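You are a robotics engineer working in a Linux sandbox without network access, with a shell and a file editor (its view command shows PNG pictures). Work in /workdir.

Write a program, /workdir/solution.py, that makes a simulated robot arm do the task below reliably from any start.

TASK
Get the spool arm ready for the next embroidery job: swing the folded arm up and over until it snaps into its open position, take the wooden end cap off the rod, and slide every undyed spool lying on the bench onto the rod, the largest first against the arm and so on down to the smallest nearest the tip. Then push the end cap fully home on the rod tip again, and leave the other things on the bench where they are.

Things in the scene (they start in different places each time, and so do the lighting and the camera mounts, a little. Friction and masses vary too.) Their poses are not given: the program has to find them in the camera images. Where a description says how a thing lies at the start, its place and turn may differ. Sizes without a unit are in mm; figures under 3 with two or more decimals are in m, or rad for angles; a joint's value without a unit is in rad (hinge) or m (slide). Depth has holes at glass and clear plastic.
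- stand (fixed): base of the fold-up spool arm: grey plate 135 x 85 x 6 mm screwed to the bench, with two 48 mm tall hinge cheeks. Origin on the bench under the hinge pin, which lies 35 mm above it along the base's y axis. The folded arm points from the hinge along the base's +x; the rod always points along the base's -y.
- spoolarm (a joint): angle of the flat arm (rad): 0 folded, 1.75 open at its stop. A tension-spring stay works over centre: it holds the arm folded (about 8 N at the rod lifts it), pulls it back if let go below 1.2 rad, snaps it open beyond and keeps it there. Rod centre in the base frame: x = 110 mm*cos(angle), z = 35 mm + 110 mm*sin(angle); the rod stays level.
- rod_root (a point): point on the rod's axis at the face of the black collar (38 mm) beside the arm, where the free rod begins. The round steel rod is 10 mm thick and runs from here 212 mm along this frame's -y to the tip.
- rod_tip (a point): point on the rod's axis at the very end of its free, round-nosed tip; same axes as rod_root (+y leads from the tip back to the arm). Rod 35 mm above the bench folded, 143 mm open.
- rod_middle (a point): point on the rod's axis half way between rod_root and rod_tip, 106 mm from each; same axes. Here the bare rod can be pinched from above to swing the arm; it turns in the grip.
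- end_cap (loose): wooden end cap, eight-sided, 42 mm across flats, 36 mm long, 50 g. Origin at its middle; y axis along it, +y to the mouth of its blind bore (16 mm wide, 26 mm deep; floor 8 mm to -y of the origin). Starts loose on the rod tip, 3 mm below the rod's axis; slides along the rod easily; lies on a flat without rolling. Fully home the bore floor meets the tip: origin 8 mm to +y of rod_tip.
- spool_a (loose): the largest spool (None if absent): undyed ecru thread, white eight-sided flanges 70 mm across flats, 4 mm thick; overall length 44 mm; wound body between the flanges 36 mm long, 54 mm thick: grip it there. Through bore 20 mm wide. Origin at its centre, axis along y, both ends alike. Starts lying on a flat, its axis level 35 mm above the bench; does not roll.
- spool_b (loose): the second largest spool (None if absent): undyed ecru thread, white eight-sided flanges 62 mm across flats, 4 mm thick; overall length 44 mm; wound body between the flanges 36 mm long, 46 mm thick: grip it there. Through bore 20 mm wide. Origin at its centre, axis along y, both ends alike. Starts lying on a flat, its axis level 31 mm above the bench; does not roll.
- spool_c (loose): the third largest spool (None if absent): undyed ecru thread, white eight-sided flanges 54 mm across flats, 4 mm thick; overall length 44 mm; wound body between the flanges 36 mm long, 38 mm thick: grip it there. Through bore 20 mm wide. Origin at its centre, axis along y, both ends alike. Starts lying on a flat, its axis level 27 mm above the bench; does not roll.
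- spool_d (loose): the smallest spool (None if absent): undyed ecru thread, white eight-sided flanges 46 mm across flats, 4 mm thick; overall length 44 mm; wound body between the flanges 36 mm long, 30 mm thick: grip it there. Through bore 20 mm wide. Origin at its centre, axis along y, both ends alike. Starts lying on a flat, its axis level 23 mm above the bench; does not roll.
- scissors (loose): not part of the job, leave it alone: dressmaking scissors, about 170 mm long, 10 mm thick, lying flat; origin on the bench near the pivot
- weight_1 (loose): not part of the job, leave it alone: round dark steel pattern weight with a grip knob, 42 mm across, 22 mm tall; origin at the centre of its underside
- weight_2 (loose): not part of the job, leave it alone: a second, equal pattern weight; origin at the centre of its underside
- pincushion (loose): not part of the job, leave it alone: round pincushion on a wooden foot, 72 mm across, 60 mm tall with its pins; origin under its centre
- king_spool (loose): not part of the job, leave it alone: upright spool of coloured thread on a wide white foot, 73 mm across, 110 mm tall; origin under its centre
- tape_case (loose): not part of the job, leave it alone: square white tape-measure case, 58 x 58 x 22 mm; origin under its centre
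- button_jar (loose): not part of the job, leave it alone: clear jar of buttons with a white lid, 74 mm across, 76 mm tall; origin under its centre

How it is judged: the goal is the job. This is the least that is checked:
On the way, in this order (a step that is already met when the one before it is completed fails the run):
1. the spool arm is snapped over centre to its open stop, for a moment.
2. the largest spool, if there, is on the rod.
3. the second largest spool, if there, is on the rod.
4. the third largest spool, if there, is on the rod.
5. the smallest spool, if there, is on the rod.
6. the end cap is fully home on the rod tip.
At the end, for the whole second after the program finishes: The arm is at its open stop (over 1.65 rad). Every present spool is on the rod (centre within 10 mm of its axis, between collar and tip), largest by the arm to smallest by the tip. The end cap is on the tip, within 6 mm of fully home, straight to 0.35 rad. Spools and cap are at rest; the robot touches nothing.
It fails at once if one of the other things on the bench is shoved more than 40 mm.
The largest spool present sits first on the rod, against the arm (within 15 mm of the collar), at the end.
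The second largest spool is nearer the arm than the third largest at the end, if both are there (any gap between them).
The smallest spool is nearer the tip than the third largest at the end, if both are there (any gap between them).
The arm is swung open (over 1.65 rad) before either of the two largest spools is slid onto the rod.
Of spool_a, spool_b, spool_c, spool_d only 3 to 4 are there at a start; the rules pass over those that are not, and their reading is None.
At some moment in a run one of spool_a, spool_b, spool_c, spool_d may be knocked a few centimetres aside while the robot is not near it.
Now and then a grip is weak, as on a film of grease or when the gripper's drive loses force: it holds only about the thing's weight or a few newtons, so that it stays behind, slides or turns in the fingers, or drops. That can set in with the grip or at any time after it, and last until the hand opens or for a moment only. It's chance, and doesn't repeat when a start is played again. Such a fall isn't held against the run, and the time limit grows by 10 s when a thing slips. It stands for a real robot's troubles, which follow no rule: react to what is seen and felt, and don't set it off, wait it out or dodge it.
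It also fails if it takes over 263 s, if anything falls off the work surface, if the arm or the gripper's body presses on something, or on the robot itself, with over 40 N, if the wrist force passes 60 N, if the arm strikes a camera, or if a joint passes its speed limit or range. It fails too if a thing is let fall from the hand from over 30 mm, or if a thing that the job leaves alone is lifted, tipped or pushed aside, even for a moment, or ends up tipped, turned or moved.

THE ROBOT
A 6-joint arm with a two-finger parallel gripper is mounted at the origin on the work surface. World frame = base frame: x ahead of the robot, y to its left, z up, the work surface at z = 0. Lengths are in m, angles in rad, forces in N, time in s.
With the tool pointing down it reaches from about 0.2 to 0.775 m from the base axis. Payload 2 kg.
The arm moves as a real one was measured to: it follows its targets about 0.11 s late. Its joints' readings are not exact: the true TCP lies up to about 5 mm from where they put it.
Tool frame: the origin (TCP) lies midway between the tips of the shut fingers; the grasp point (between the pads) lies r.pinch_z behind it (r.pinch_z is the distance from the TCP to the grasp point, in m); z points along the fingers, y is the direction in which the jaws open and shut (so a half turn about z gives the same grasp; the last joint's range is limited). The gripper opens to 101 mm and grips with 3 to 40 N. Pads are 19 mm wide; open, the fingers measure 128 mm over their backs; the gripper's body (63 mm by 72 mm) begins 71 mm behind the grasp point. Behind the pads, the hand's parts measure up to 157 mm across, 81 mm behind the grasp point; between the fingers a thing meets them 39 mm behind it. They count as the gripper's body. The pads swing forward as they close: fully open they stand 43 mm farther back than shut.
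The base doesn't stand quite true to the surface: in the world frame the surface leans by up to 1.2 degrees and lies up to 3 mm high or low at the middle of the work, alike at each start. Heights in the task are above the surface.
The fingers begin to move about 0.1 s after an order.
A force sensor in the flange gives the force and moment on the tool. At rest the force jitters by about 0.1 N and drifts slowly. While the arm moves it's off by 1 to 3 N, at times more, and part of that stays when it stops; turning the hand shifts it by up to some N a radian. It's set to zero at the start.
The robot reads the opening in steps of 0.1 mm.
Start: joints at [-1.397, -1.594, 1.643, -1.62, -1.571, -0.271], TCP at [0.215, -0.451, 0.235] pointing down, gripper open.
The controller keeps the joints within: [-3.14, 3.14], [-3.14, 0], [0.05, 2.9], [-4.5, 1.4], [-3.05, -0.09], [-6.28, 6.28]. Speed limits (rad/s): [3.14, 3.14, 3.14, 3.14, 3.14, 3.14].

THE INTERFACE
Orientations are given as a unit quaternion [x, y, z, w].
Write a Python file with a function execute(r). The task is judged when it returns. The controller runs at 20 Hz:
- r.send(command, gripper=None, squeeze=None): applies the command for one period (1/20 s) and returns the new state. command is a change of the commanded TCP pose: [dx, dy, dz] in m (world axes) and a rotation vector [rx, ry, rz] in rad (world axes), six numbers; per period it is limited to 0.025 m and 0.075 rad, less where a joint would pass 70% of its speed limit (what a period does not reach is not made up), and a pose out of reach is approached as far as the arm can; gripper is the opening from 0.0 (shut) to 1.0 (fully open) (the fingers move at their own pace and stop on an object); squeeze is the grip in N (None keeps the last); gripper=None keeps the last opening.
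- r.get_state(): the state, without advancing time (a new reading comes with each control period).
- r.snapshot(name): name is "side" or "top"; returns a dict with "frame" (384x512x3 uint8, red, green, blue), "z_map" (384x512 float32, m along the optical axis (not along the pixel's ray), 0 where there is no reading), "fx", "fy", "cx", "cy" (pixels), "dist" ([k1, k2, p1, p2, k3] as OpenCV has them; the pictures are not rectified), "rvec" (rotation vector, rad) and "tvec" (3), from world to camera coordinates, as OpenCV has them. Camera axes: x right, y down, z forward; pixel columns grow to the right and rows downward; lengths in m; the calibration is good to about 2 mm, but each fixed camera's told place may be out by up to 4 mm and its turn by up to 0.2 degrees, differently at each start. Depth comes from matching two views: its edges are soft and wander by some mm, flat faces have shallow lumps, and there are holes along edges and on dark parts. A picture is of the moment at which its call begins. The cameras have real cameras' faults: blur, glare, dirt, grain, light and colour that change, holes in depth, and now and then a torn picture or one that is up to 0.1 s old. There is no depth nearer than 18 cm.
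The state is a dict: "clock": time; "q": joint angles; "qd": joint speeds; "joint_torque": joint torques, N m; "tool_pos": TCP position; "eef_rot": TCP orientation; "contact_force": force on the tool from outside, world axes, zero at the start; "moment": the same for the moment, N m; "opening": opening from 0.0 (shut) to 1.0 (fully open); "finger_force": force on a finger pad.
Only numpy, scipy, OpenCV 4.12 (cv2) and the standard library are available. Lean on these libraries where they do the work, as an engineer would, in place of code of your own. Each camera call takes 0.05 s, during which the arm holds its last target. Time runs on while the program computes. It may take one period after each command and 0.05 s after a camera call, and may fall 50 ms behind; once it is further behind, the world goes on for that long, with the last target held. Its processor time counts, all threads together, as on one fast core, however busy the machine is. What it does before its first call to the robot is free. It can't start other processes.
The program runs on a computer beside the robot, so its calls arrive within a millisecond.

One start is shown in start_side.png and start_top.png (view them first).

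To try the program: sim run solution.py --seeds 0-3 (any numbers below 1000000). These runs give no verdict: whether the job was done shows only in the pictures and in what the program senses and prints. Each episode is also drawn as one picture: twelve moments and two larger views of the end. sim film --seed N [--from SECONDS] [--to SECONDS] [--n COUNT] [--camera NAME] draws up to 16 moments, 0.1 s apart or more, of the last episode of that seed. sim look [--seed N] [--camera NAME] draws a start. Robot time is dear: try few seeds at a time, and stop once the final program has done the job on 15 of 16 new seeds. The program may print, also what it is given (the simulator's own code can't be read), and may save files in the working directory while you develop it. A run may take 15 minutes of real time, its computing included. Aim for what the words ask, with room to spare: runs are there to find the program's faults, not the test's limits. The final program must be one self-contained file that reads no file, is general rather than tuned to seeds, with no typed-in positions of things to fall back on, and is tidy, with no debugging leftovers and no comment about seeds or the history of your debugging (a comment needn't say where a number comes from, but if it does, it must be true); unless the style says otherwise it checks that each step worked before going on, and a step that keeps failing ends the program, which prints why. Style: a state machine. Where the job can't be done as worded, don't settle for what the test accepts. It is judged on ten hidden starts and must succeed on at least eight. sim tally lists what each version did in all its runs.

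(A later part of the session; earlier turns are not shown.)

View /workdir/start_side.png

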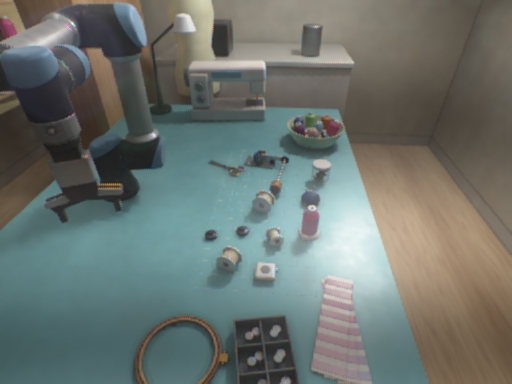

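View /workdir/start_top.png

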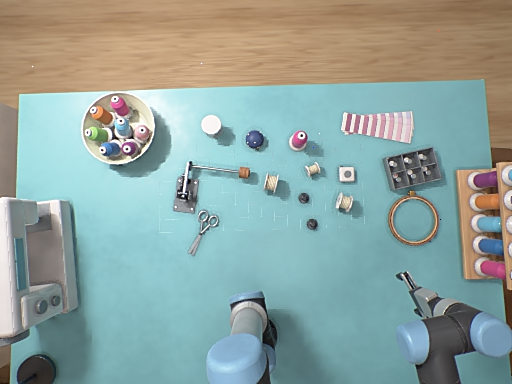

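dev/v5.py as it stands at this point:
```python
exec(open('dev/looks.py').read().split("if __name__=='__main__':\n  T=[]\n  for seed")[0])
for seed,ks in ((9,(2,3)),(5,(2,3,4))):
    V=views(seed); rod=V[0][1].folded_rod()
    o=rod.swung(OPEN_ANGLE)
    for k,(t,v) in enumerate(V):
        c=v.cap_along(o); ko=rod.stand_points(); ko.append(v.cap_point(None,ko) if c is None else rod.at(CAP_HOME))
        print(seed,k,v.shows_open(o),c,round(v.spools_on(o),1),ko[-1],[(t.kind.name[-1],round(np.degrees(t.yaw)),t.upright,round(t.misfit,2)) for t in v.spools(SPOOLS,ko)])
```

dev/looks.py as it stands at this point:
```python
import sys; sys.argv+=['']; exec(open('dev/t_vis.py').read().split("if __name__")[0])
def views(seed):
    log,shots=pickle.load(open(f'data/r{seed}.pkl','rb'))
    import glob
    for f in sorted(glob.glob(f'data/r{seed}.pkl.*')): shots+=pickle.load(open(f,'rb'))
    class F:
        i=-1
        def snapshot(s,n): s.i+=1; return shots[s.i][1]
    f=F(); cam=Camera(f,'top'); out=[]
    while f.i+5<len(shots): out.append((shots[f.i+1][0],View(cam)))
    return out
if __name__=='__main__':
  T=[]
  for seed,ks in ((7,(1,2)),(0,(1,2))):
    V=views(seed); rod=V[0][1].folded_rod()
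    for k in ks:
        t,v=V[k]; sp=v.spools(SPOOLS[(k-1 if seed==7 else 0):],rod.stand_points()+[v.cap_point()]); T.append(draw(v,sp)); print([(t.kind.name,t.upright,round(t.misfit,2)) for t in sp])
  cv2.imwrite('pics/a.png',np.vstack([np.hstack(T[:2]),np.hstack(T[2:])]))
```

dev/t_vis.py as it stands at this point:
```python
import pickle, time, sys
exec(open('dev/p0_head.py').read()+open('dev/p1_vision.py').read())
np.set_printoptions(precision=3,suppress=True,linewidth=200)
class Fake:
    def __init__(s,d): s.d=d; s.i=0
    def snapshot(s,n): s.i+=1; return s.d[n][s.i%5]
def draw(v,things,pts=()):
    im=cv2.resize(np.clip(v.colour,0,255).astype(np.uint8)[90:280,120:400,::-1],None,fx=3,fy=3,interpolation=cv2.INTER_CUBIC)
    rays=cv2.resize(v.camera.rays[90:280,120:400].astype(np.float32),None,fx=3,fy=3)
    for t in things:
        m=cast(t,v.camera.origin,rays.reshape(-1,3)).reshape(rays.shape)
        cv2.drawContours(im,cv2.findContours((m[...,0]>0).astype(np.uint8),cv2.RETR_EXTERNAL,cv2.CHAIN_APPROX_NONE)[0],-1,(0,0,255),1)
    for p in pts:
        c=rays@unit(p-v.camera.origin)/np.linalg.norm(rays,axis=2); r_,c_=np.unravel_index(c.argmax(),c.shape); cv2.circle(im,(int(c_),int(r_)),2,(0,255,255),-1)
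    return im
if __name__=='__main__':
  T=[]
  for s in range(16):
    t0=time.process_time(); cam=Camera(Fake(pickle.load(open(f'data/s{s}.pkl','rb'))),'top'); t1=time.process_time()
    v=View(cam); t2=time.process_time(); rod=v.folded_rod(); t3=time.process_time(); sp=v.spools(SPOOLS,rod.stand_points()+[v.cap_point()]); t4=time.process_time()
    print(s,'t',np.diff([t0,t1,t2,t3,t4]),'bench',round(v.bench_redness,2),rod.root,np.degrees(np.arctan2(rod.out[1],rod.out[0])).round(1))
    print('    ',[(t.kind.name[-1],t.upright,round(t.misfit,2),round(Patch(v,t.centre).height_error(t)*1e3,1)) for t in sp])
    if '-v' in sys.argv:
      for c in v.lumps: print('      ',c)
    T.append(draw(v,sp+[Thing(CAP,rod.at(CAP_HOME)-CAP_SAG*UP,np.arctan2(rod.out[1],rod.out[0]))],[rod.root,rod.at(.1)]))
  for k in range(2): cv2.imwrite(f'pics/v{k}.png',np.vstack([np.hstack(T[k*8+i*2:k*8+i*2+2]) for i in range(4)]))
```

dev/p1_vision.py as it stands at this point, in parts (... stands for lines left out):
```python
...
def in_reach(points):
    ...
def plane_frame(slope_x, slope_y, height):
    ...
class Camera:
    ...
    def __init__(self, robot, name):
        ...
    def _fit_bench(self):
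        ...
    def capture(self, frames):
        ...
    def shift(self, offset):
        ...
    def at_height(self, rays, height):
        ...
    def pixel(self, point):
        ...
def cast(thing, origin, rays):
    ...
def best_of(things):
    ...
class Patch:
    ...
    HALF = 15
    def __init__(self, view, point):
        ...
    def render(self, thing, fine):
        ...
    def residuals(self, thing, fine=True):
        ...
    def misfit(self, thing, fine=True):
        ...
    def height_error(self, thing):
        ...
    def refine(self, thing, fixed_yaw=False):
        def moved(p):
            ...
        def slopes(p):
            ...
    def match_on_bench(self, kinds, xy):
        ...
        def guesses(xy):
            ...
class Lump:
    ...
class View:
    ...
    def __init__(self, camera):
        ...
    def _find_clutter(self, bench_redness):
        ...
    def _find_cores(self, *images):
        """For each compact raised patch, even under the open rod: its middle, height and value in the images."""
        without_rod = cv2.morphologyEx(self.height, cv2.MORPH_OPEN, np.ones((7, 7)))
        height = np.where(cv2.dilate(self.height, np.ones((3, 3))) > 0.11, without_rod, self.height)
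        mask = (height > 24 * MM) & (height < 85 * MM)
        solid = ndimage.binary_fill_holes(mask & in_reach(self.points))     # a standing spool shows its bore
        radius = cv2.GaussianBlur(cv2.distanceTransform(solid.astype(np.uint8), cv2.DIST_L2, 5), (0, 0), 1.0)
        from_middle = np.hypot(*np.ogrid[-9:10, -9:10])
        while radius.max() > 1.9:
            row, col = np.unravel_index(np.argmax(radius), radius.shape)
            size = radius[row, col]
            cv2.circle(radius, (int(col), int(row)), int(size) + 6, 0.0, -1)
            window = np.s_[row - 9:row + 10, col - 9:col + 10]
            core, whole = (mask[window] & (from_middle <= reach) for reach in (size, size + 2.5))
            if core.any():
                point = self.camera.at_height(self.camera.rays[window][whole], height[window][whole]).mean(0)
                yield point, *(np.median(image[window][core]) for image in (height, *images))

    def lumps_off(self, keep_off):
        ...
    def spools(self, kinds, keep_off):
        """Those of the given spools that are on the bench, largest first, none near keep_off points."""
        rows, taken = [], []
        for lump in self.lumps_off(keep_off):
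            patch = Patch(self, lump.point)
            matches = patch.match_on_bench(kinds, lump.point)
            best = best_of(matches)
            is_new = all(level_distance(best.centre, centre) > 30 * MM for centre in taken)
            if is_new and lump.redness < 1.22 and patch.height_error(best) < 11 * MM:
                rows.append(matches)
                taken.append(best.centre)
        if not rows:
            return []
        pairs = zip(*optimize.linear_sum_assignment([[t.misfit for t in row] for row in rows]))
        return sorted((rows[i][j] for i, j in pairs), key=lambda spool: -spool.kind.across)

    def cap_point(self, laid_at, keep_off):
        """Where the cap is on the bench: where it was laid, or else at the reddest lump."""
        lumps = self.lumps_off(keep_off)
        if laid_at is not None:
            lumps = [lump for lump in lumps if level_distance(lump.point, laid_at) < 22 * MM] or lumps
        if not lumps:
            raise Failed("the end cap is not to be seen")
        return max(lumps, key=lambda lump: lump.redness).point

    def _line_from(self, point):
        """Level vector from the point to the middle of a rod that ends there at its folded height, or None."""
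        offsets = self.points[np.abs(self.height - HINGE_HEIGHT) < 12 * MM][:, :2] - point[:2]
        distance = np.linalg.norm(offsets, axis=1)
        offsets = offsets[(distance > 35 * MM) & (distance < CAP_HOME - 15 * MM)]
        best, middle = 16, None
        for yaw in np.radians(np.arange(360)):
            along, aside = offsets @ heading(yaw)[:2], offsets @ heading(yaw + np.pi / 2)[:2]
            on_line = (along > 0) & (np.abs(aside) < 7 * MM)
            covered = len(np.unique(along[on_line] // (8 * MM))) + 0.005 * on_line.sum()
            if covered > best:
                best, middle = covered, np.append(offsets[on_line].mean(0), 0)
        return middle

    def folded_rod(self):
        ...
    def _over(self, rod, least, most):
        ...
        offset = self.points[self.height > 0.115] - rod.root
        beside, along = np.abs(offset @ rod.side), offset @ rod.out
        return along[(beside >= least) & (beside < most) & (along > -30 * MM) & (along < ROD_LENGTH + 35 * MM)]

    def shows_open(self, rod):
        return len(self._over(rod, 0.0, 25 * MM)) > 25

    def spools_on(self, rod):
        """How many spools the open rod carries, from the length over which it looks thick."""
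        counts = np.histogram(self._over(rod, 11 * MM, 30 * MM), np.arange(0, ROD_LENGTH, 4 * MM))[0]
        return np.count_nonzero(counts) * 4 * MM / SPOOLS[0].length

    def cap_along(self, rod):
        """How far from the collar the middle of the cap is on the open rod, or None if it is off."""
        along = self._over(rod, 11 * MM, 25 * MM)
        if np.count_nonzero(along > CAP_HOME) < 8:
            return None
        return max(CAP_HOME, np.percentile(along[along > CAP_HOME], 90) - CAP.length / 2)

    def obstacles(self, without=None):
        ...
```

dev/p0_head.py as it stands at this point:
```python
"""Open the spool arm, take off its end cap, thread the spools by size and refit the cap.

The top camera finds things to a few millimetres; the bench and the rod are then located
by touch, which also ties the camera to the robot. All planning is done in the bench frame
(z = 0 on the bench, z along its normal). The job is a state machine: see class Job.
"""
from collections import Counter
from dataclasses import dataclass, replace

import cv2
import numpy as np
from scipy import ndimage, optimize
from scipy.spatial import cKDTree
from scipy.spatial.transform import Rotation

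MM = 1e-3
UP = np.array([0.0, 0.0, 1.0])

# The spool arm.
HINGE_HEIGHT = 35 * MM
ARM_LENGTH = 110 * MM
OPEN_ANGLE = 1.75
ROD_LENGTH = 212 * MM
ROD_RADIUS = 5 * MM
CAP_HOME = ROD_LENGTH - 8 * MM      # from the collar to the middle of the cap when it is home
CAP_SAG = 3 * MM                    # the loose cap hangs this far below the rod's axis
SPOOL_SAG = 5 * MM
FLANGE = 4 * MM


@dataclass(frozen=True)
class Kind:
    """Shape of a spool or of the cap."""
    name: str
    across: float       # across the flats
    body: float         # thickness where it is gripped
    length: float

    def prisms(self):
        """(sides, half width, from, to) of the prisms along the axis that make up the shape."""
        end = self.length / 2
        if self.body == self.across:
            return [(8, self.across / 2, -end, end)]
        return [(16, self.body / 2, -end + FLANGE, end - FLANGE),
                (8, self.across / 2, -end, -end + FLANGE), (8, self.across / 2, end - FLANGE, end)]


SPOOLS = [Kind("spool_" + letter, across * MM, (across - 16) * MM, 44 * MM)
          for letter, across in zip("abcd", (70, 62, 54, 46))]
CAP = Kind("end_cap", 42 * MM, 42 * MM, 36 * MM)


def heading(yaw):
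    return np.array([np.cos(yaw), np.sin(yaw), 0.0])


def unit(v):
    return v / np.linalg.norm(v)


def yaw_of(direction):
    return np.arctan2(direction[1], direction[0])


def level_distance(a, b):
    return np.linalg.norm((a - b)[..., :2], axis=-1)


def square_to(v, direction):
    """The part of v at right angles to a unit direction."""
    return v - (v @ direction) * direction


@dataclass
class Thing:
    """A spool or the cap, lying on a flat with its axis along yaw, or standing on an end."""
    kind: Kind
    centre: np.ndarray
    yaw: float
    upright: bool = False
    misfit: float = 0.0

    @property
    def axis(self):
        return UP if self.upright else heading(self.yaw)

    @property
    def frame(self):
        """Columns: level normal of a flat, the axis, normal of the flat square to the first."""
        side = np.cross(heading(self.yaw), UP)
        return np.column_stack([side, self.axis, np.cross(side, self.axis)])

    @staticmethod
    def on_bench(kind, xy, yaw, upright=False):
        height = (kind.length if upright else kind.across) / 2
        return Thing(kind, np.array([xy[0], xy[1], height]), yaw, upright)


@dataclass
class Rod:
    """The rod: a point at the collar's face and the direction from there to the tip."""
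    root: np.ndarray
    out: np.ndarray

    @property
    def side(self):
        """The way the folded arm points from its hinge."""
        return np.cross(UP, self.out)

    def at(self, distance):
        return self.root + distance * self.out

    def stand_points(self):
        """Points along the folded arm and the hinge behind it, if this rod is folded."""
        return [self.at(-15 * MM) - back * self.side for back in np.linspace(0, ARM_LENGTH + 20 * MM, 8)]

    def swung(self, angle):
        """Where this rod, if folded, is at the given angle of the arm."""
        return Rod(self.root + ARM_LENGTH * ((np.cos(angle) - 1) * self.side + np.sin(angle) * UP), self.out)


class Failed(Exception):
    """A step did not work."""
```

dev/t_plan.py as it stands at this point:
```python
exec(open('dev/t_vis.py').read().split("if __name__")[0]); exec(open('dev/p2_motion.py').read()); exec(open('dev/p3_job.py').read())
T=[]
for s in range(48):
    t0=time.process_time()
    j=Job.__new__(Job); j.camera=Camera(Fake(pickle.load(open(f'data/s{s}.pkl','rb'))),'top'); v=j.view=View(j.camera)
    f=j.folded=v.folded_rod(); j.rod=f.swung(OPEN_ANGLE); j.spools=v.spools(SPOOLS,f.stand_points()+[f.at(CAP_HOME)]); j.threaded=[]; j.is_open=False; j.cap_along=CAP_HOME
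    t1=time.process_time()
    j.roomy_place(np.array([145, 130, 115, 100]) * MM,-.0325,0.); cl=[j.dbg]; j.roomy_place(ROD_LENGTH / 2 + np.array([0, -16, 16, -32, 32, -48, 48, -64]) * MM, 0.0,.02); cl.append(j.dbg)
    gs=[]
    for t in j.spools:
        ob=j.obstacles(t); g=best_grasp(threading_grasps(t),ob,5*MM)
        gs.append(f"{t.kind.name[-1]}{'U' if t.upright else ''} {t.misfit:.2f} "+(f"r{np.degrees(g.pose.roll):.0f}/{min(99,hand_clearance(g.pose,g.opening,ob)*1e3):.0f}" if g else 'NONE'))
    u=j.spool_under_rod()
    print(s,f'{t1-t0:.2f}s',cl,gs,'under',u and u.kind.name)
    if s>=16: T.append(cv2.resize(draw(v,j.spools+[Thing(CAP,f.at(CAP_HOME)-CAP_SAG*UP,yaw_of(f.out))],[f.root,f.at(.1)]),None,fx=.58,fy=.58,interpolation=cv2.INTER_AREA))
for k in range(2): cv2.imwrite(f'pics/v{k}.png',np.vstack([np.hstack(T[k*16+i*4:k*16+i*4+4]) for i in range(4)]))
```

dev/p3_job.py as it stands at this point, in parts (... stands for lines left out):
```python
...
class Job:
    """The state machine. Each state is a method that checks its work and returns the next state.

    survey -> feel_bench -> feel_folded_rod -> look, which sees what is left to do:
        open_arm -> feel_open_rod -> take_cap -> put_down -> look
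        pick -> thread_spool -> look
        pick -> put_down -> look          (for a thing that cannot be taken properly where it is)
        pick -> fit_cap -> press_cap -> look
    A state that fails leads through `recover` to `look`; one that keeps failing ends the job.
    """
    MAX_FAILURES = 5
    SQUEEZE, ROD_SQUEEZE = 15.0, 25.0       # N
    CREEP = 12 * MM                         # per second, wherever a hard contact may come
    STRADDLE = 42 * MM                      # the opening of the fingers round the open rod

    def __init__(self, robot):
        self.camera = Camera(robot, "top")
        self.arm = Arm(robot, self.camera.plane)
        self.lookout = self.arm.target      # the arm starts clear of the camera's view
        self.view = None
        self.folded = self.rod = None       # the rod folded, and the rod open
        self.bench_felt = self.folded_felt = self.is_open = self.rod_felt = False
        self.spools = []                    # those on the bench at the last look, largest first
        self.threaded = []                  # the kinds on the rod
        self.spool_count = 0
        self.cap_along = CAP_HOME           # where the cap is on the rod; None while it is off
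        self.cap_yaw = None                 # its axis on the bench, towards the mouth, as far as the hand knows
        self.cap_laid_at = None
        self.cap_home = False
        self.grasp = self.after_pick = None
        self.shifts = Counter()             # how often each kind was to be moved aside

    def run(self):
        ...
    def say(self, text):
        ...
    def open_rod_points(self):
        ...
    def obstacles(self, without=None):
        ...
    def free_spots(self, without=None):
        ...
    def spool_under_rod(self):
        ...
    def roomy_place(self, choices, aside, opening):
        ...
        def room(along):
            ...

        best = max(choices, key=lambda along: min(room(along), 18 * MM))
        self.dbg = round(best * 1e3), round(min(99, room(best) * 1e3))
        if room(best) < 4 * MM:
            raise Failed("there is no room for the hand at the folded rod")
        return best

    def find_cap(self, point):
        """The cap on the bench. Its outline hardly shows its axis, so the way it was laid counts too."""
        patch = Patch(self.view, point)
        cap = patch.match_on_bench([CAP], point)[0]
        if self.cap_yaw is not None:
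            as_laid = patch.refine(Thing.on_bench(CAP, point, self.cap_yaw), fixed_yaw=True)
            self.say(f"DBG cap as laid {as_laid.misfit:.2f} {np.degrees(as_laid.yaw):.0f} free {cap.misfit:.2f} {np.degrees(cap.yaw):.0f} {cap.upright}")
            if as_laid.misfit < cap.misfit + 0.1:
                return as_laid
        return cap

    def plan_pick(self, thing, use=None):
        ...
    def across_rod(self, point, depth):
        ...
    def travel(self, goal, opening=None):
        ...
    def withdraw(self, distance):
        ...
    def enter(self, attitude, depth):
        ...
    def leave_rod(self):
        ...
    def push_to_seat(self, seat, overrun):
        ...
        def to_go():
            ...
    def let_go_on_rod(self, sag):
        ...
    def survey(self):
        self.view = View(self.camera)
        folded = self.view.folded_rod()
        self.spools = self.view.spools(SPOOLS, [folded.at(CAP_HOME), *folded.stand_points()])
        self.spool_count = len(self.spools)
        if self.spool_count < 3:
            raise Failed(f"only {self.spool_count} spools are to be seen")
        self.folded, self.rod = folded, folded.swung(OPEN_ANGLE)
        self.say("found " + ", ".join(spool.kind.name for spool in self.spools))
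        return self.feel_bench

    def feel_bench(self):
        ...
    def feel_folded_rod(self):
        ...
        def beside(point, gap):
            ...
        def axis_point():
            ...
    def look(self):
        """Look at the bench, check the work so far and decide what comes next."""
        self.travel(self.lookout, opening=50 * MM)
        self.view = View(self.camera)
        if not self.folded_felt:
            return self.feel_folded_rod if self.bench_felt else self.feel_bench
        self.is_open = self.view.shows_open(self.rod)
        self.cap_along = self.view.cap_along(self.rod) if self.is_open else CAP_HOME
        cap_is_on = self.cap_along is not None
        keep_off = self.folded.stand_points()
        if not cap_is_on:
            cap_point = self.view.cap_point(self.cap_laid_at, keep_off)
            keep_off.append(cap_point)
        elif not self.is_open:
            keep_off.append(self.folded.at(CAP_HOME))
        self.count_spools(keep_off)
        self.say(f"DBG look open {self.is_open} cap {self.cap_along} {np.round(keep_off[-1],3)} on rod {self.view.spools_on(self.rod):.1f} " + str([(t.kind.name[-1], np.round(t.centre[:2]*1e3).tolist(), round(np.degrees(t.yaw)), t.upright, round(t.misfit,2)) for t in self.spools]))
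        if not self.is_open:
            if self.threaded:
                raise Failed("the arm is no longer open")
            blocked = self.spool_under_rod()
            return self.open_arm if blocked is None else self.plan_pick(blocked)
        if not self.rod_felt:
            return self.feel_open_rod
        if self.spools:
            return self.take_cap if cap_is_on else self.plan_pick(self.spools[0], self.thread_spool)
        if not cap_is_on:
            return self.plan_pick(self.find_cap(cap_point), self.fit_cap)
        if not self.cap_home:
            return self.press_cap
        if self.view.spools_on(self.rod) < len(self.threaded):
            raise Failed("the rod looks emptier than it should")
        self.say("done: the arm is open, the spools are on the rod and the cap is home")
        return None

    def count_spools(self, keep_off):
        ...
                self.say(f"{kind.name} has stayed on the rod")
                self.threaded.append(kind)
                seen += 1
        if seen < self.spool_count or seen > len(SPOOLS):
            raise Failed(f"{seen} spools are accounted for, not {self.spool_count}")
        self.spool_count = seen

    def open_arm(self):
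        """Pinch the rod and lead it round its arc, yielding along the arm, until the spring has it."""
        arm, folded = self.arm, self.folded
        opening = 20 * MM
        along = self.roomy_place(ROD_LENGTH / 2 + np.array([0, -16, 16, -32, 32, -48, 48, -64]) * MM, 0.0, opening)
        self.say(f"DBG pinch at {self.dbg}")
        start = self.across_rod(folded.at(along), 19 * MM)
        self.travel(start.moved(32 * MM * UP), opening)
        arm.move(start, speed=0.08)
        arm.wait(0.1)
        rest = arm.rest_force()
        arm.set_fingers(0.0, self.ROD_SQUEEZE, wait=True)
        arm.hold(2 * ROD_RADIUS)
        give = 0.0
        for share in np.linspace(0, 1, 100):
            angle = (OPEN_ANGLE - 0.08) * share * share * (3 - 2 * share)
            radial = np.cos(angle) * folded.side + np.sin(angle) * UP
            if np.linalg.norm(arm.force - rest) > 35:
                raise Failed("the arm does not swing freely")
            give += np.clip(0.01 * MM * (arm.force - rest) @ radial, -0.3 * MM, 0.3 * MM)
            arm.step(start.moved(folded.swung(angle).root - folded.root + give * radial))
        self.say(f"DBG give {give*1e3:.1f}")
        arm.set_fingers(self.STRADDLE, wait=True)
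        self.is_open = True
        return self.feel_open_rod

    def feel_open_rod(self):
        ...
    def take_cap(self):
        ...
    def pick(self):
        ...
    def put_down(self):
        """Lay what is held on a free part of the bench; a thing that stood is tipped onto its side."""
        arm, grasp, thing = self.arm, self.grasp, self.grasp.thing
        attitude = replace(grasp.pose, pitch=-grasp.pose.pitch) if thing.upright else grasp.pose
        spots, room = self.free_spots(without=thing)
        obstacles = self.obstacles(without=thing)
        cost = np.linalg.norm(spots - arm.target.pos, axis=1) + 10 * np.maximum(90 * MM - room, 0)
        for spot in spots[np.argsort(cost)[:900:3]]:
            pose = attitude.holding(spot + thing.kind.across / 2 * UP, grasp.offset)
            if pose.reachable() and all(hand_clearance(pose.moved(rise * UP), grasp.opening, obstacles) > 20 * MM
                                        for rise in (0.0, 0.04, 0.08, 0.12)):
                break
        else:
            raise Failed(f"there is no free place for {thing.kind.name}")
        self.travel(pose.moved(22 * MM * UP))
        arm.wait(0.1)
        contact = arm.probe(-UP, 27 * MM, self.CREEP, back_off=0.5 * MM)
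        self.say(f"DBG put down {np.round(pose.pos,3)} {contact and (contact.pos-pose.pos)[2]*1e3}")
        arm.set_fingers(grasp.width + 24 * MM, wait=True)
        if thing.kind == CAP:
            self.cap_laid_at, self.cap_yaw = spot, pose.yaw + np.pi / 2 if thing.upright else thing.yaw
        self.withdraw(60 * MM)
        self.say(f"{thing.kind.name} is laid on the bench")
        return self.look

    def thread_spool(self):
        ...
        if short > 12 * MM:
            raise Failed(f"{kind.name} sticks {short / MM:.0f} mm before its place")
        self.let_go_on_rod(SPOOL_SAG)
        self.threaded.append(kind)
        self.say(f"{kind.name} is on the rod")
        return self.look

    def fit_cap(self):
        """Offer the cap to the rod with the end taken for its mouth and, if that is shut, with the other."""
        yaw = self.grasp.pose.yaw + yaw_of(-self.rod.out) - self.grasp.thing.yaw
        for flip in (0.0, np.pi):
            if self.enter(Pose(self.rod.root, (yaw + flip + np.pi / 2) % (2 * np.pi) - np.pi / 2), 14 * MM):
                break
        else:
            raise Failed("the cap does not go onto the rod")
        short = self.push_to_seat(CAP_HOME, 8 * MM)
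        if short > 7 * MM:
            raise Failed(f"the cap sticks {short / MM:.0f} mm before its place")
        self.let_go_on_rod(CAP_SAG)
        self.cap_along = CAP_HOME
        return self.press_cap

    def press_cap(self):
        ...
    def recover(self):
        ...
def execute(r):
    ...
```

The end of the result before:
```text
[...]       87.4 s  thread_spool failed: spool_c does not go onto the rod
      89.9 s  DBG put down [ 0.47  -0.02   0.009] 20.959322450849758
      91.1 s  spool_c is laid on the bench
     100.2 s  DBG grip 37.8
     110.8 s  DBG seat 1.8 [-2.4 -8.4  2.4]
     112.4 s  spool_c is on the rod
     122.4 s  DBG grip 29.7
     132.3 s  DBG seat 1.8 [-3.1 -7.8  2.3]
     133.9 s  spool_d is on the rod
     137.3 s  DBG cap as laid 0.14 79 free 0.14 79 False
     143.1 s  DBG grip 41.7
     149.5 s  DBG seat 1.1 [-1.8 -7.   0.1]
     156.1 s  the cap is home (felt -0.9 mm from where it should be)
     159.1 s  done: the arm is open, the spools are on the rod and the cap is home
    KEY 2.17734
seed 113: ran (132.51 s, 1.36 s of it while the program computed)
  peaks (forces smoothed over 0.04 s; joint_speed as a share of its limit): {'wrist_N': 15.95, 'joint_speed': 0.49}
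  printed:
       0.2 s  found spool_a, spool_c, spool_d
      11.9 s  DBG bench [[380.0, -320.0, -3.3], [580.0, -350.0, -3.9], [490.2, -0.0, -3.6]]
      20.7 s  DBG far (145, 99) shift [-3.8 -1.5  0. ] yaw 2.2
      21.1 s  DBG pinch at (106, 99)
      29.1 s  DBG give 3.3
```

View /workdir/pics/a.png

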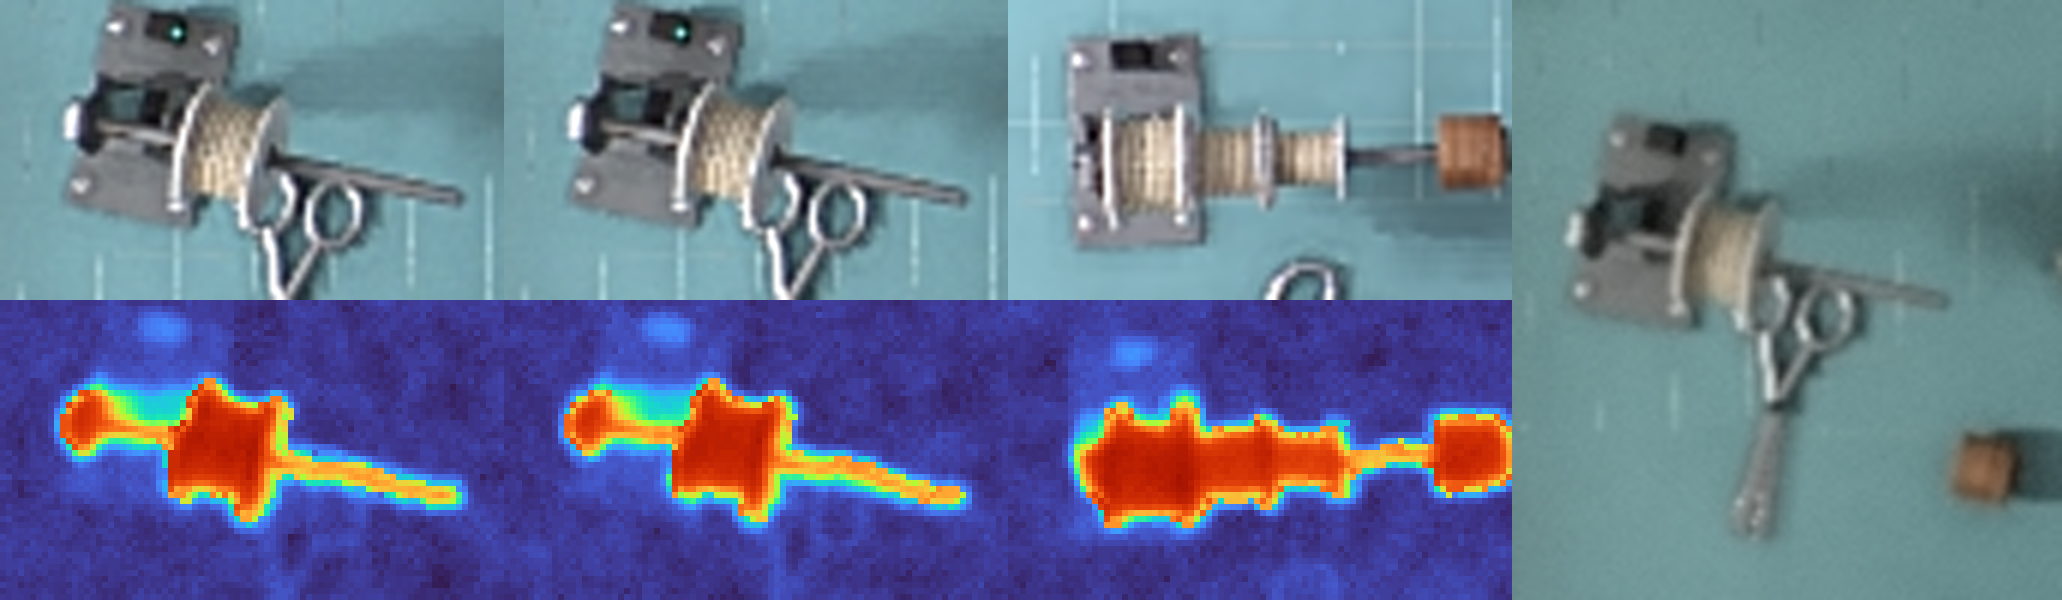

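```bash
cd /workdir; export OMP_NUM_THREADS=1 OPENBLAS_NUM_THREADS=1; cat > dev/v7.py <<'E'
exec(open('dev/looks.py').read().split("if __name__=='__main__':\n  T=[]\n  for seed")[0])
for seed in (113,112):
    V=views(seed); rod=V[0][1].folded_rod(); o=rod.swung(OPEN_ANGLE); print('root',o.root)
    for k,(t,v) in enumerate(V):
        if k not in (2,4,5): continue
        red, green, blue = np.moveaxis(v.colour + 5, 2, 0)
        br,bg,bb = np.moveaxis(cv2.medianBlur(v.colour.astype(np.uint8), 51) + 5.0, 2, 0)
        for p,top,re,wa,bri in v._find_cores(v.redness, green / blue * bb / bg, red / br):
            P=Patch(v,p); b=best_of(P.match_on_bench(SPOOLS,p))
            print(seed,k,p,'top %.0f red %.2f warm %.2f bright %.2f'%(top*1e3,re,wa,bri),b.kind.name,b.upright,'%.2f %.1f'%(b.misfit,P.height_error(b)*1e3),'standdist %.0f'%(1e3*min(level_distance(p,q) for q in rod.stand_points())))
E
python3 dev/v7.py
```

View /workdir/pics/film_79_113.png

```text
root [0.432 0.197 0.143]
113 2 [0.737 0.161 0.071] top 76 red 1.02 warm 1.04 bright 1.73 spool_a True 1.14 32.0 standdist 183
113 2 [0.434 0.21  0.048] top 46 red 1.03 warm 1.04 bright 0.74 spool_c False 0.94 5.2 standdist 3
113 2 [ 0.749 -0.03   0.036] top 39 red 0.90 warm 0.75 bright 0.57 spool_b True 0.50 5.0 standdist 307
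113 2 [ 0.772 -0.128  0.058] top 71 red 1.91 warm 0.75 bright 1.58 spool_a False 0.55 8.9 standdist 401
113 2 [ 0.531 -0.109  0.037] top 42 red 1.39 warm 1.36 bright 1.23 spool_c False 0.23 6.5 standdist 322
113 2 [ 0.404 -0.191  0.041] top 46 red 1.10 warm 1.18 bright 1.56 spool_c False 0.15 2.6 standdist 404
113 2 [ 0.628 -0.205  0.034] top 38 red 1.08 warm 1.19 bright 1.45 spool_d False 0.11 2.5 standdist 423
113 4 [0.734 0.159 0.071] top 75 red 1.02 warm 1.04 bright 1.73 spool_a True 1.10 31.5 standdist 181
113 4 [ 0.749 -0.031  0.036] top 39 red 0.90 warm 0.75 bright 0.56 spool_b True 0.49 4.9 standdist 308
113 4 [ 0.773 -0.128  0.057] top 73 red 1.84 warm 0.76 bright 1.55 spool_a False 0.61 9.1 standdist 401
113 4 [ 0.53  -0.11   0.037] top 42 red 1.39 warm 1.37 bright 1.23 spool_c False 0.24 7.3 standdist 322
113 5 [0.737 0.16  0.07 ] top 76 red 1.02 warm 1.04 bright 1.73 spool_a True 1.09 32.0 standdist 183
113 5 [ 0.749 -0.03   0.037] top 39 red 0.90 warm 0.75 bright 0.58 spool_b True 0.48 4.9 standdist 307
113 5 [ 0.772 -0.127  0.057] top 72 red 1.88 warm 0.76 bright 1.54 spool_a False 0.56 8.9 standdist 400
root [0.524 0.285 0.143]
112 2 [0.764 0.169 0.072] top 75 red 1.03 warm 1.06 bright 1.82 spool_a True 1.25 32.0 standdist 151
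112 2 [ 0.76  -0.14   0.059] top 77 red 2.08 warm 0.70 bright 1.51 spool_b True 0.56 6.6 standdist 426
112 2 [0.793 0.001 0.036] top 40 red 0.88 warm 0.75 bright 0.57 spool_b True 0.45 4.5 standdist 305
112 2 [0.377 0.059 0.036] top 40 red 1.37 warm 1.36 bright 1.16 spool_d True 0.27 6.7 standdist 284
112 2 [0.533 0.284 0.052] top 52 red 0.97 warm 1.00 bright 0.60 spool_c False 0.57 5.0 standdist 17
112 2 [ 0.508 -0.015  0.039] top 45 red 1.07 warm 1.17 bright 1.46 spool_c False 0.12 2.7 standdist 312
112 2 [ 0.699 -0.026  0.033] top 33 red 1.08 warm 1.16 bright 1.34 spool_d False 0.13 3.8 standdist 302
112 4 [0.761 0.169 0.073] top 75 red 1.03 warm 1.06 bright 1.82 spool_a True 1.24 31.9 standdist 149
112 4 [ 0.756 -0.137  0.057] top 73 red 1.89 warm 0.73 bright 1.71 spool_c True 0.54 5.8 standdist 423
112 4 [0.793 0.001 0.036] top 39 red 0.88 warm 0.75 bright 0.58 spool_b True 0.45 4.8 standdist 305
112 4 [0.378 0.06  0.037] top 42 red 1.37 warm 1.38 bright 1.17 spool_c False 0.26 7.0 standdist 283
112 4 [ 0.7   -0.026  0.034] top 36 red 1.08 warm 1.16 bright 1.30 spool_d False 0.12 2.8 standdist 303
112 5 [0.764 0.169 0.072] top 75 red 1.03 warm 1.06 bright 1.82 spool_a True 1.26 31.9 standdist 151
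112 5 [ 0.756 -0.137  0.058] top 73 red 1.88 warm 0.74 bright 1.68 spool_b False 0.50 9.4 standdist 422
112 5 [0.793 0.001 0.036] top 40 red 0.88 warm 0.75 bright 0.56 spool_b True 0.45 5.0 standdist 305
112 5 [0.376 0.059 0.037] top 40 red 1.37 warm 1.37 bright 1.16 spool_c False 0.26 7.4 standdist 285
```

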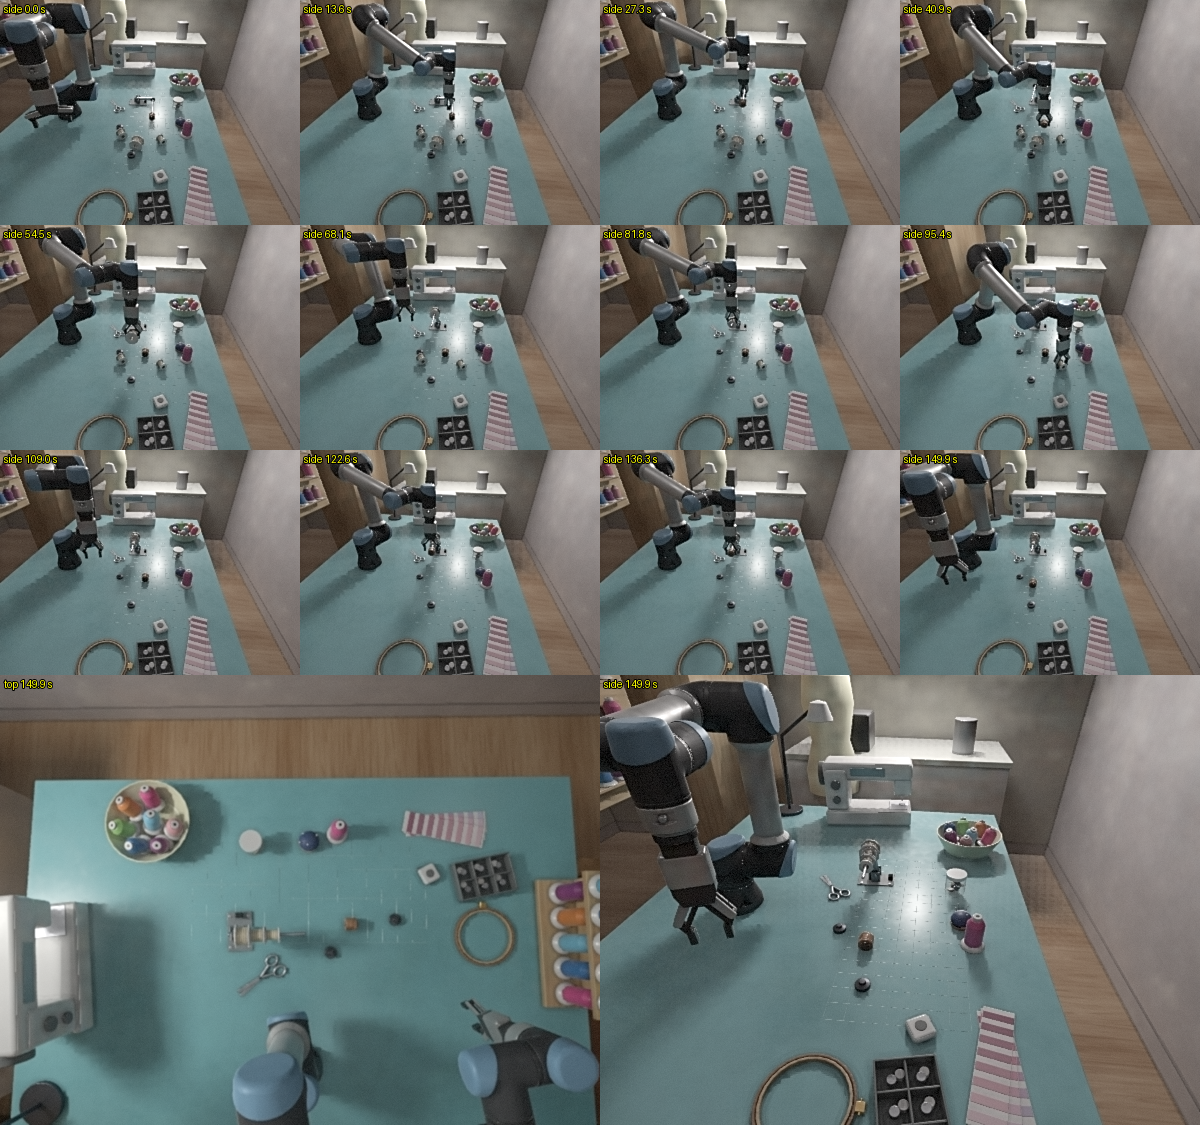

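```bash
cd /workdir; export OMP_NUM_THREADS=1 OPENBLAS_NUM_THREADS=1; cat > dev/v8.py <<'E'
exec(open('dev/looks.py').read().split("if __name__=='__main__':\n  T=[]\n  for seed")[0])
import glob
rng=np.random.default_rng(0)
for seed in (112,113,3,18,39,45,12,13,2,5,9):
    shots=[x[1] for f in sorted(glob.glob(f'data/r{seed}.pkl.*')) for x in pickle.load(open(f,'rb'))]
    class F:
        q=list(shots[:4])
        def snapshot(s,n): return s.q.pop(0)
    f=F(); cam=Camera(f,'top'); f.q+=shots[4:9]; rod=View(cam).folded_rod(); o=rod.swung(OPEN_ANGLE); ends=[]; ph=[]
    for k in range(1,(len(shots)-4)//5):
        S=shots[4+5*k:9+5*k]
        for trial in range(6):
            f.q+= S if trial==0 else [S[i] for i in rng.integers(0,5,5)]
            v=View(cam)
            if not v.shows_open(o): break
            if trial==0:
                a=v._over(o,13*MM,30*MM); c=v.cap_along(o); a=a[a<(.182 if c else 1)]
                ends.append((round(v.spools_on(o),1),round(np.sort(a)[-4]*1e3) if len(a)>4 else None))
            for l in v.lumps_off(rod.stand_points()):
                d=l.point-o.root
                if abs(d@o.side)<.06 and d@o.out<.24:
                    P=Patch(v,l.point); b=best_of(P.match_on_bench(SPOOLS[1:],l.point)); ph.append((k,round(d@o.out*1e3),round(b.misfit,2),round(P.height_error(b)*1e3,1)))
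    print(seed,'ends',ends); print('    near rod',ph)
E
python3 dev/v8.py 2>&1 | sed 's/np.float64//g'
```

```text
112 ends [((0.1), -5), ((1.4), 99), ((1.5), 100), ((2.1), 89), ((3.1), 131), ((3.6), 130)]
    near rod [(2, 100, 0.78, 18.1)]
113 ends [((0.2), 0), ((1.3), 51), ((2.3), 93), ((3.2), 133), ((3.6), 131)]
    near rod []
3 ends [((0.0), None), ((1.1), 45), ((2.2), 88), ((3.1), 131), ((4.0), 170), ((4.6), 166)]
    near rod [(2, 239, 0.34, 7.6), (2, 238, 0.33, 6.6), (2, 239, 0.36, 7.6), (2, 239, 0.4, 8.7), (2, 239, 0.39, 8.9), (2, 239, 0.39, 8.7)]
18 ends [((0.0), -9), ((0.0), -8), ((1.2), 47), ((2.1), 88), ((3.2), 132), ((4.1), 174), ((4.6), 172)]
    near rod []
39 ends [((0.1), -3), ((1.2), 51), ((1.2), 49), ((1.2), 48), ((2.2), 90), ((3.1), 131), ((3.7), 131)]
    near rod []
45 ends [((0.0), -9), ((1.2), 45), ((1.2), 46), ((1.2), 48), ((2.2), 92), ((3.0), 128), ((3.5), 129)]
    near rod []
12 ends [((0.0), -5), ((1.1), 46), ((2.2), 91), ((3.0), 127), ((3.1), 128), ((3.7), 179)]
    near rod []
13 ends [((0.0), -12), ((1.1), 44), ((2.1), 89), ((3.2), 130), ((4.0), 168), ((4.1), 170), ((4.7), 175)]
    near rod []
2 ends [((0.1), -4), ((0.3), 0), ((1.2), 50), ((2.2), 93), ((3.2), 135), ((4.2), 176), ((4.2), 176), ((4.6), 179)]
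    near rod []
5 ends [((0.0), -7), ((0.0), -4), ((1.1), 45), ((2.1), 88), ((2.1), 89), ((3.2), 130), ((3.1), 131), ((4.2), 173), ((4.2), 174), ((4.7), 174)]
    near rod [(2, 194, 0.17, 3.4), (2, 194, 0.18, 4.0), (2, 194, 0.17, 3.7), (2, 196, 0.17, 3.6), (2, 194, 0.17, 3.6), (2, 193, 0.18, 4.2), (3, 237, 0.46, 9.2), (3, 174, 0.19, 3.8), (3, 237, 0.47, 8.8), (3, 174, 0.19, 3.3), (3, 237, 0.46, 9.5), (3, 175, 0.19, 4.5), (3, 236, 0.46, 8.6), (3, 173, 0.18, 3.2), (3, 237, 0.46, 9.2), (3, 174, 0.19, 3.8), (3, 237, 0.46, 8.8), (3, 174, 0.19, 4.3), (4, 174, 0.15, 2.9), (4, 174, 0.16, 3.5), (4, 174, 0.16, 3.1), (4, 174, 0.16, 3.2), (4, 174, 0.15, 3.4), (4, 174, 0.16, 3.2), (5, 174, 0.16, 3.2), (5, 174, 0.16, 3.7), (5, 177, 0.2, 4.1), (5, 174, 0.16, 2.9), (5, 175, 0.17, 3.8), (5, 174, 0.16, 3.7)]
9 ends [((0.1), -8), ((0.0), -5), ((1.0), 41), ((1.1), 41), ((2.2), 90), ((3.0), 128), ((3.9), 168), ((4.0), 168), ((4.0), 169), ((4.0), 155), ((4.0), 170)]
    near rod [(2, 224, 0.18, 3.3), (2, 223, 0.21, 3.6), (2, 224, 0.19, 3.5), (2, 224, 0.2, 3.5), (2, 224, 0.2, 3.7), (2, 224, 0.21, 3.9), (3, 203, 0.2, 3.8), (3, 203, 0.2, 4.2), (3, 203, 0.2, 4.2), (3, 204, 0.28, 3.2), (3, 203, 0.22, 3.8), (3, 204, 0.22, 4.1), (4, 200, 0.17, 2.7), (4, 200, 0.25, 4.5), (4, 202, 0.19, 2.6), (4, 200, 0.19, 3.0), (4, 202, 0.21, 3.2), (4, 202, 0.18, 2.5)]
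```

```bash
cd /workdir; export OMP_NUM_THREADS=1 OPENBLAS_NUM_THREADS=1; python3 - <<'E'
exec(open('dev/ed.py').read())
s=open('dev/p1_vision.py').read()
s=sub(s,'''        mask = (height > 24 * MM) & (height < 85 * MM)
''','''        mask = (height > 24 * MM) & (height < 85 * MM)
        in_sight = cv2.dilate(self.height, np.ones((5, 5))) < 0.11
''')
s=sub(s,"            if core.any():","            if core.any() and np.count_nonzero(whole & in_sight[window]) >= 12:")
s=sub(s,'''        rows, taken = [], []
        for lump in self.lumps_off(keep_off):''','''        rows, taken = [], []
        for lump in self.lumps_off(keep_off) if kinds else []:''')
s=sub(s,"lump.redness < 1.22 and patch","lump.redness < 1.22 and best.misfit < 0.7 and patch")
s=between(s,"    def cap_point","    def _line_from",'''    def lump_at(self, point):
        return next((lump for lump in self.lumps if level_distance(lump.point, point) < 22 * MM), None)

    def reddest_lump(self, keep_off):
        return max(self.lumps_off(keep_off), key=lambda lump: lump.redness, default=None)

''')
s=between(s,"    def spools_on","    def cap_along",'''    def stack_on(self, rod, limit):
        """Length over which the open rod looks thick between its collar and limit, and where that ends."""
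        edges = np.arange(0, limit, 4 * MM)
        thick = np.flatnonzero(np.histogram(self._over(rod, 11 * MM, 30 * MM), edges)[0])
        along = np.sort(self._over(rod, 13 * MM, 30 * MM))
        along = along[along < limit]
        return len(thick) * 4 * MM, along[-4] if len(along) >= 4 else 0.0

''')
open('dev/p1_vision.py','w').write(s)

s=open('dev/p0_head.py').read()
s=sub(s,"FLANGE = 4 * MM\n","SPOOL_LENGTH = 44 * MM\nFLANGE = 4 * MM\n")
s=sub(s,"(across - 16) * MM, 44 * MM)","(across - 16) * MM, SPOOL_LENGTH)")
open('dev/p0_head.py','w').write(s)

s=open('dev/p3_job.py').read()
s=s.replace("SPOOLS[0].length","SPOOL_LENGTH")
s=sub(s,"        pick -> fit_cap -> press_cap -> look\n","        push_stack -> look                (if the spools on the rod have been knocked off the collar)\n        pick -> fit_cap -> press_cap -> look\n")
s=between(s,"        self.spools = []  ","        self.cap_along = CAP_HOME   ",'''        self.kinds = []                     # the spools of this job, largest first
        self.threaded = []                  # those of them that are on the rod
        self.spools = []                    # the others, as they lay at the last look
        self.stack_end = 0.0                # how far from the collar the spools on the rod were seen to end
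''')
s=between(s,"        self.spool_count = len(self.spools)\n        if self","        self.folded, self.rod = folded,",'''        self.kinds = [spool.kind for spool in self.spools]
        if len(self.kinds) < 3:
            raise Failed(f"only {len(self.kinds)} spools are to be seen")
''')
s=sub(s,'", ".join(spool.kind.name for spool in self.spools)','", ".join(kind.name for kind in self.kinds)')
s=between(s,"        self.cap_along = self.view.cap_along(self.rod) if","    def open_arm",'''        keep_off = self.folded.stand_points()
        cap_point = self.locate_cap(keep_off)
        self.count_spools([*keep_off, cap_point])
        self.say(f"DBG look open {self.is_open} cap {self.cap_along} {np.round(cap_point,3)} end {self.stack_end*1e3:.0f} " + str([(t.kind.name[-1], np.round(t.centre[:2]*1e3).tolist(), round(np.degrees(t.yaw)), t.upright, round(t.misfit,2)) for t in self.spools]))
        if not self.is_open:
            if self.threaded:
                raise Failed("the arm is no longer open")
            blocked = self.spool_under_rod()
            return self.open_arm if blocked is None else self.plan_pick(blocked)
        if not self.rod_felt:
            return self.feel_open_rod
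        count = len(self.threaded)
        is_loose = count > 0 and self.stack_end > count * SPOOL_LENGTH + 11 * MM and not self.stack_pushed[count]
        if self.cap_along is not None and (self.spools or is_loose):
            return self.take_cap
        if is_loose:
            return self.push_stack
        if self.spools:
            return self.plan_pick(self.spools[0], self.thread_spool)
        if self.cap_along is None:
            return self.plan_pick(self.find_cap(cap_point), self.fit_cap)
        if not self.cap_home:
            return self.press_cap
        self.say("done: the arm is open, the spools are on the rod and the cap is home")
        return None

''')
s=sub(s,"    def find_cap(",'''    def locate_cap(self, keep_off):
        """The cap's place: where it was laid, on the rod, or else at the reddest lump on the bench."""
        lump = None if self.cap_laid_at is None else self.view.lump_at(self.cap_laid_at)
        self.cap_along = None
        if lump is None:
            self.cap_along = self.view.cap_along(self.rod) if self.is_open else CAP_HOME
            if self.cap_along is not None:
                return (self.rod if self.is_open else self.folded).at(self.cap_along)
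            lump = self.view.reddest_lump(keep_off)
        if lump is None:
            raise Failed("the end cap is not to be seen")
        return lump.point

    def count_spools(self, keep_off):
        """Find the spools on the bench and check that all the others are on the rod.

        The rod may carry one more than was thought, which slipped from the fingers, or one fewer.
        """
        limit = ROD_LENGTH + 30 * MM if self.cap_along is None else CAP_HOME - 32 * MM
        length, self.stack_end = self.view.stack_on(self.rod, limit) if self.is_open else (0.0, 0.0)
        known = len(self.threaded)
        for count in (known - 1, known, known + 1):
            if not 0 <= count <= len(self.kinds) or abs(length - min(count * SPOOL_LENGTH, limit)) > 28 * MM:
                continue
            self.spools = self.view.spools(self.kinds[count:], keep_off)
            if count + len(self.spools) == len(self.kinds):
                self.threaded = self.kinds[:count]
                return
        raise Failed("not all spools are to be seen")

    def find_cap(''')
s=sub(s,"        self.cap_along = CAP_HOME   ","        self.stack_pushed = Counter()       # how often they were pushed back, by their number\n        self.cap_along = CAP_HOME   ")
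s=sub(s,"    def fit_cap(self):",'''    def push_stack(self):
        """Straddle the rod beyond the spools and push them back against the collar."""
        arm, rod, opening = self.arm, self.rod, 18 * MM
        seat = len(self.threaded) * SPOOL_LENGTH + PAD_HALF_WIDTH
        along = self.stack_end + 30 * MM
        start = self.across_rod(rod.at(along), pad_setback(opening) + 8 * MM)
        self.travel(start.moved(45 * MM * UP), opening)
        arm.move(start, speed=0.05)
        contact = (arm.probe(-rod.out, along - seat - 15 * MM, 25 * MM, limit=8.0)
                   or arm.probe(-rod.out, 22 * MM, 10 * MM, limit=7.0))
        arm.move(arm.target.moved(12 * MM * rod.out))
        self.say(f"DBG push {contact and ((contact.pos - rod.root) @ rod.out - seat)*1e3}")
        if contact is None or (contact.pos - rod.root) @ rod.out > seat + 7 * MM:
            raise Failed("the spools do not come up against the collar")
        self.stack_pushed[len(self.threaded)] += 1
        self.say("the spools on the rod are back against the collar")
        return self.look

    def fit_cap(self):''')
s=sub(s,"pose.moved(22 * MM * UP))\n        arm.wait(0.1)\n        contact = arm.probe(-UP, 27 * MM","pose.moved(26 * MM * UP))\n        arm.wait(0.1)\n        contact = arm.probe(-UP, 31 * MM")
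s=sub(s,"        self.let_go_on_rod(CAP_SAG)\n        self.cap_along = CAP_HOME\n","        self.let_go_on_rod(CAP_SAG)\n        self.cap_along, self.cap_laid_at = CAP_HOME, None\n")
open('dev/p3_job.py','w').write(s)
s=open('dev/make.py').read().replace("-UP, 27","-UP, 31"); open('dev/make.py','w').write(s)
s=open('dev/v8.py').read()
s=between(s,"                a=v._over","            for l in v.lumps_off","                ends.append(np.round(np.array(v.stack_on(o,.172 if v.cap_along(o) else .242))*1e3).astype(int).tolist())\n")
open('dev/v8.py','w').write(s)
E
python3 dev/v8.py 2>&1 | sed 's/np.float64//g' | cut -c1-420; sed -i 's/j.dbg/0/g' dev/t_plan.py; python3 dev/t_plan.py | sed -E "s/ [0-9.]+s \[0, 0\]//; s/ [0-9.]+ r[-0-9/]+//g; s/[][',]//g; s/under.*//" | paste - - - - - - - -
```

```text
112 ends [[4, -5], [60, 99], [64, 100], [92, 89], [136, 131], [132, 130]]
    near rod []
113 ends [[8, 0], [56, 51], [100, 93], [140, 133], [140, 131]]
    near rod []
3 ends [[0, -14], [48, 45], [96, 88], [136, 131], [176, 170], [168, 162]]
    near rod [(2, 239, 0.34, 7.6), (2, 238, 0.33, 6.6), (2, 239, 0.36, 7.6), (2, 239, 0.4, 8.7), (2, 239, 0.39, 8.9), (2, 239, 0.39, 8.7)]
18 ends [[0, -9], [0, -8], [52, 47], [92, 88], [140, 132], [180, 174], [168, 169]]
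    near rod []
39 ends [[4, -3], [52, 51], [52, 49], [52, 48], [96, 90], [136, 131], [136, 131]]
    near rod []
45 ends [[0, -9], [52, 45], [52, 46], [52, 48], [96, 92], [132, 128], [132, 129]]
    near rod []
12 ends [[0, -5], [48, 46], [96, 91], [132, 127], [136, 128], [132, 128]]
    near rod []
13 ends [[0, -12], [48, 44], [92, 89], [140, 130], [176, 168], [180, 170], [168, 170]]
    near rod []
2 ends [[4, -4], [12, 0], [52, 50], [96, 93], [140, 135], [184, 176], [184, 176], [164, 168]]
    near rod []
5 ends [[0, -7], [0, -4], [48, 45], [92, 88], [92, 89], [140, 130], [136, 131], [184, 173], [184, 174], [168, 168]]
    near rod [(2, 194, 0.17, 3.4), (2, 194, 0.18, 4.0), (2, 194, 0.17, 3.7), (2, 196, 0.17, 3.6), (2, 194, 0.17, 3.6), (2, 193, 0.18, 4.2), (3, 237, 0.46, 9.2), (3, 174, 0.19, 3.8), (3, 237, 0.47, 8.8), (3, 174, 0.19, 3.3), (3, 237, 0.46, 9.5), (3, 175, 0.19, 4.5), (3, 236, 0.46, 8.6), (3, 173, 0.18, 3.2), (3, 237, 0.46, 9.2), (3, 174, 0.19, 3.8), (3, 237, 0.46, 8.8), (3, 174, 0.19, 4.3), (4, 174, 0.15, 2.9), (4, 174
9 ends [[4, -8], [0, -5], [44, 41], [48, 41], [96, 90], [132, 128], [172, 168], [176, 168], [176, 169], [176, 155], [176, 170]]
    near rod [(2, 224, 0.18, 3.3), (2, 223, 0.21, 3.6), (2, 224, 0.19, 3.5), (2, 224, 0.2, 3.5), (2, 224, 0.2, 3.7), (2, 224, 0.21, 3.9), (3, 203, 0.2, 3.8), (3, 203, 0.2, 4.2), (3, 203, 0.2, 4.2), (3, 204, 0.28, 3.2), (3, 203, 0.22, 3.8), (3, 204, 0.22, 4.1), (4, 200, 0.17, 2.7), (4, 200, 0.25, 4.5), (4, 202, 0.19, 2.6), (4, 200, 0.19, 3.0), (4, 202, 0.21, 3.2), (4, 202, 0.18, 2.5)]
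0 a b c d 	1 a b c d 	2 a b c d 	3 a b c d 	4 a b c 	5 a b c d 	6 a c d 	7 a b c d 
8 a b c d 	9 a b c d 	10 a b c d 	11 a b c d 	12 a b d 	13 a b c d 	14 a b c d 	15 a b c d 
16 a b c d 	17 a b c d 	18 a b c d 	19 a c d 	20 a b c d 	21 a b c d 	22 a b c d 	23 a b c d 
24 a c d 	25 a c d 	26 a b d 	27 a b c d 	28 a b c d 	29 a b d 	30 a b c d 	31 a b d 
32 a b c 	33 a c d 	34 a b c d 	35 a b c d 	36 a b c d 	37 a b c 	38 a b c d 	39 a c d 
40 a b d 	41 a b c 	42 a b c d 	43 a b c d 	44 a b d 	45 a b d 	46 a b d 	47 a b c d
```

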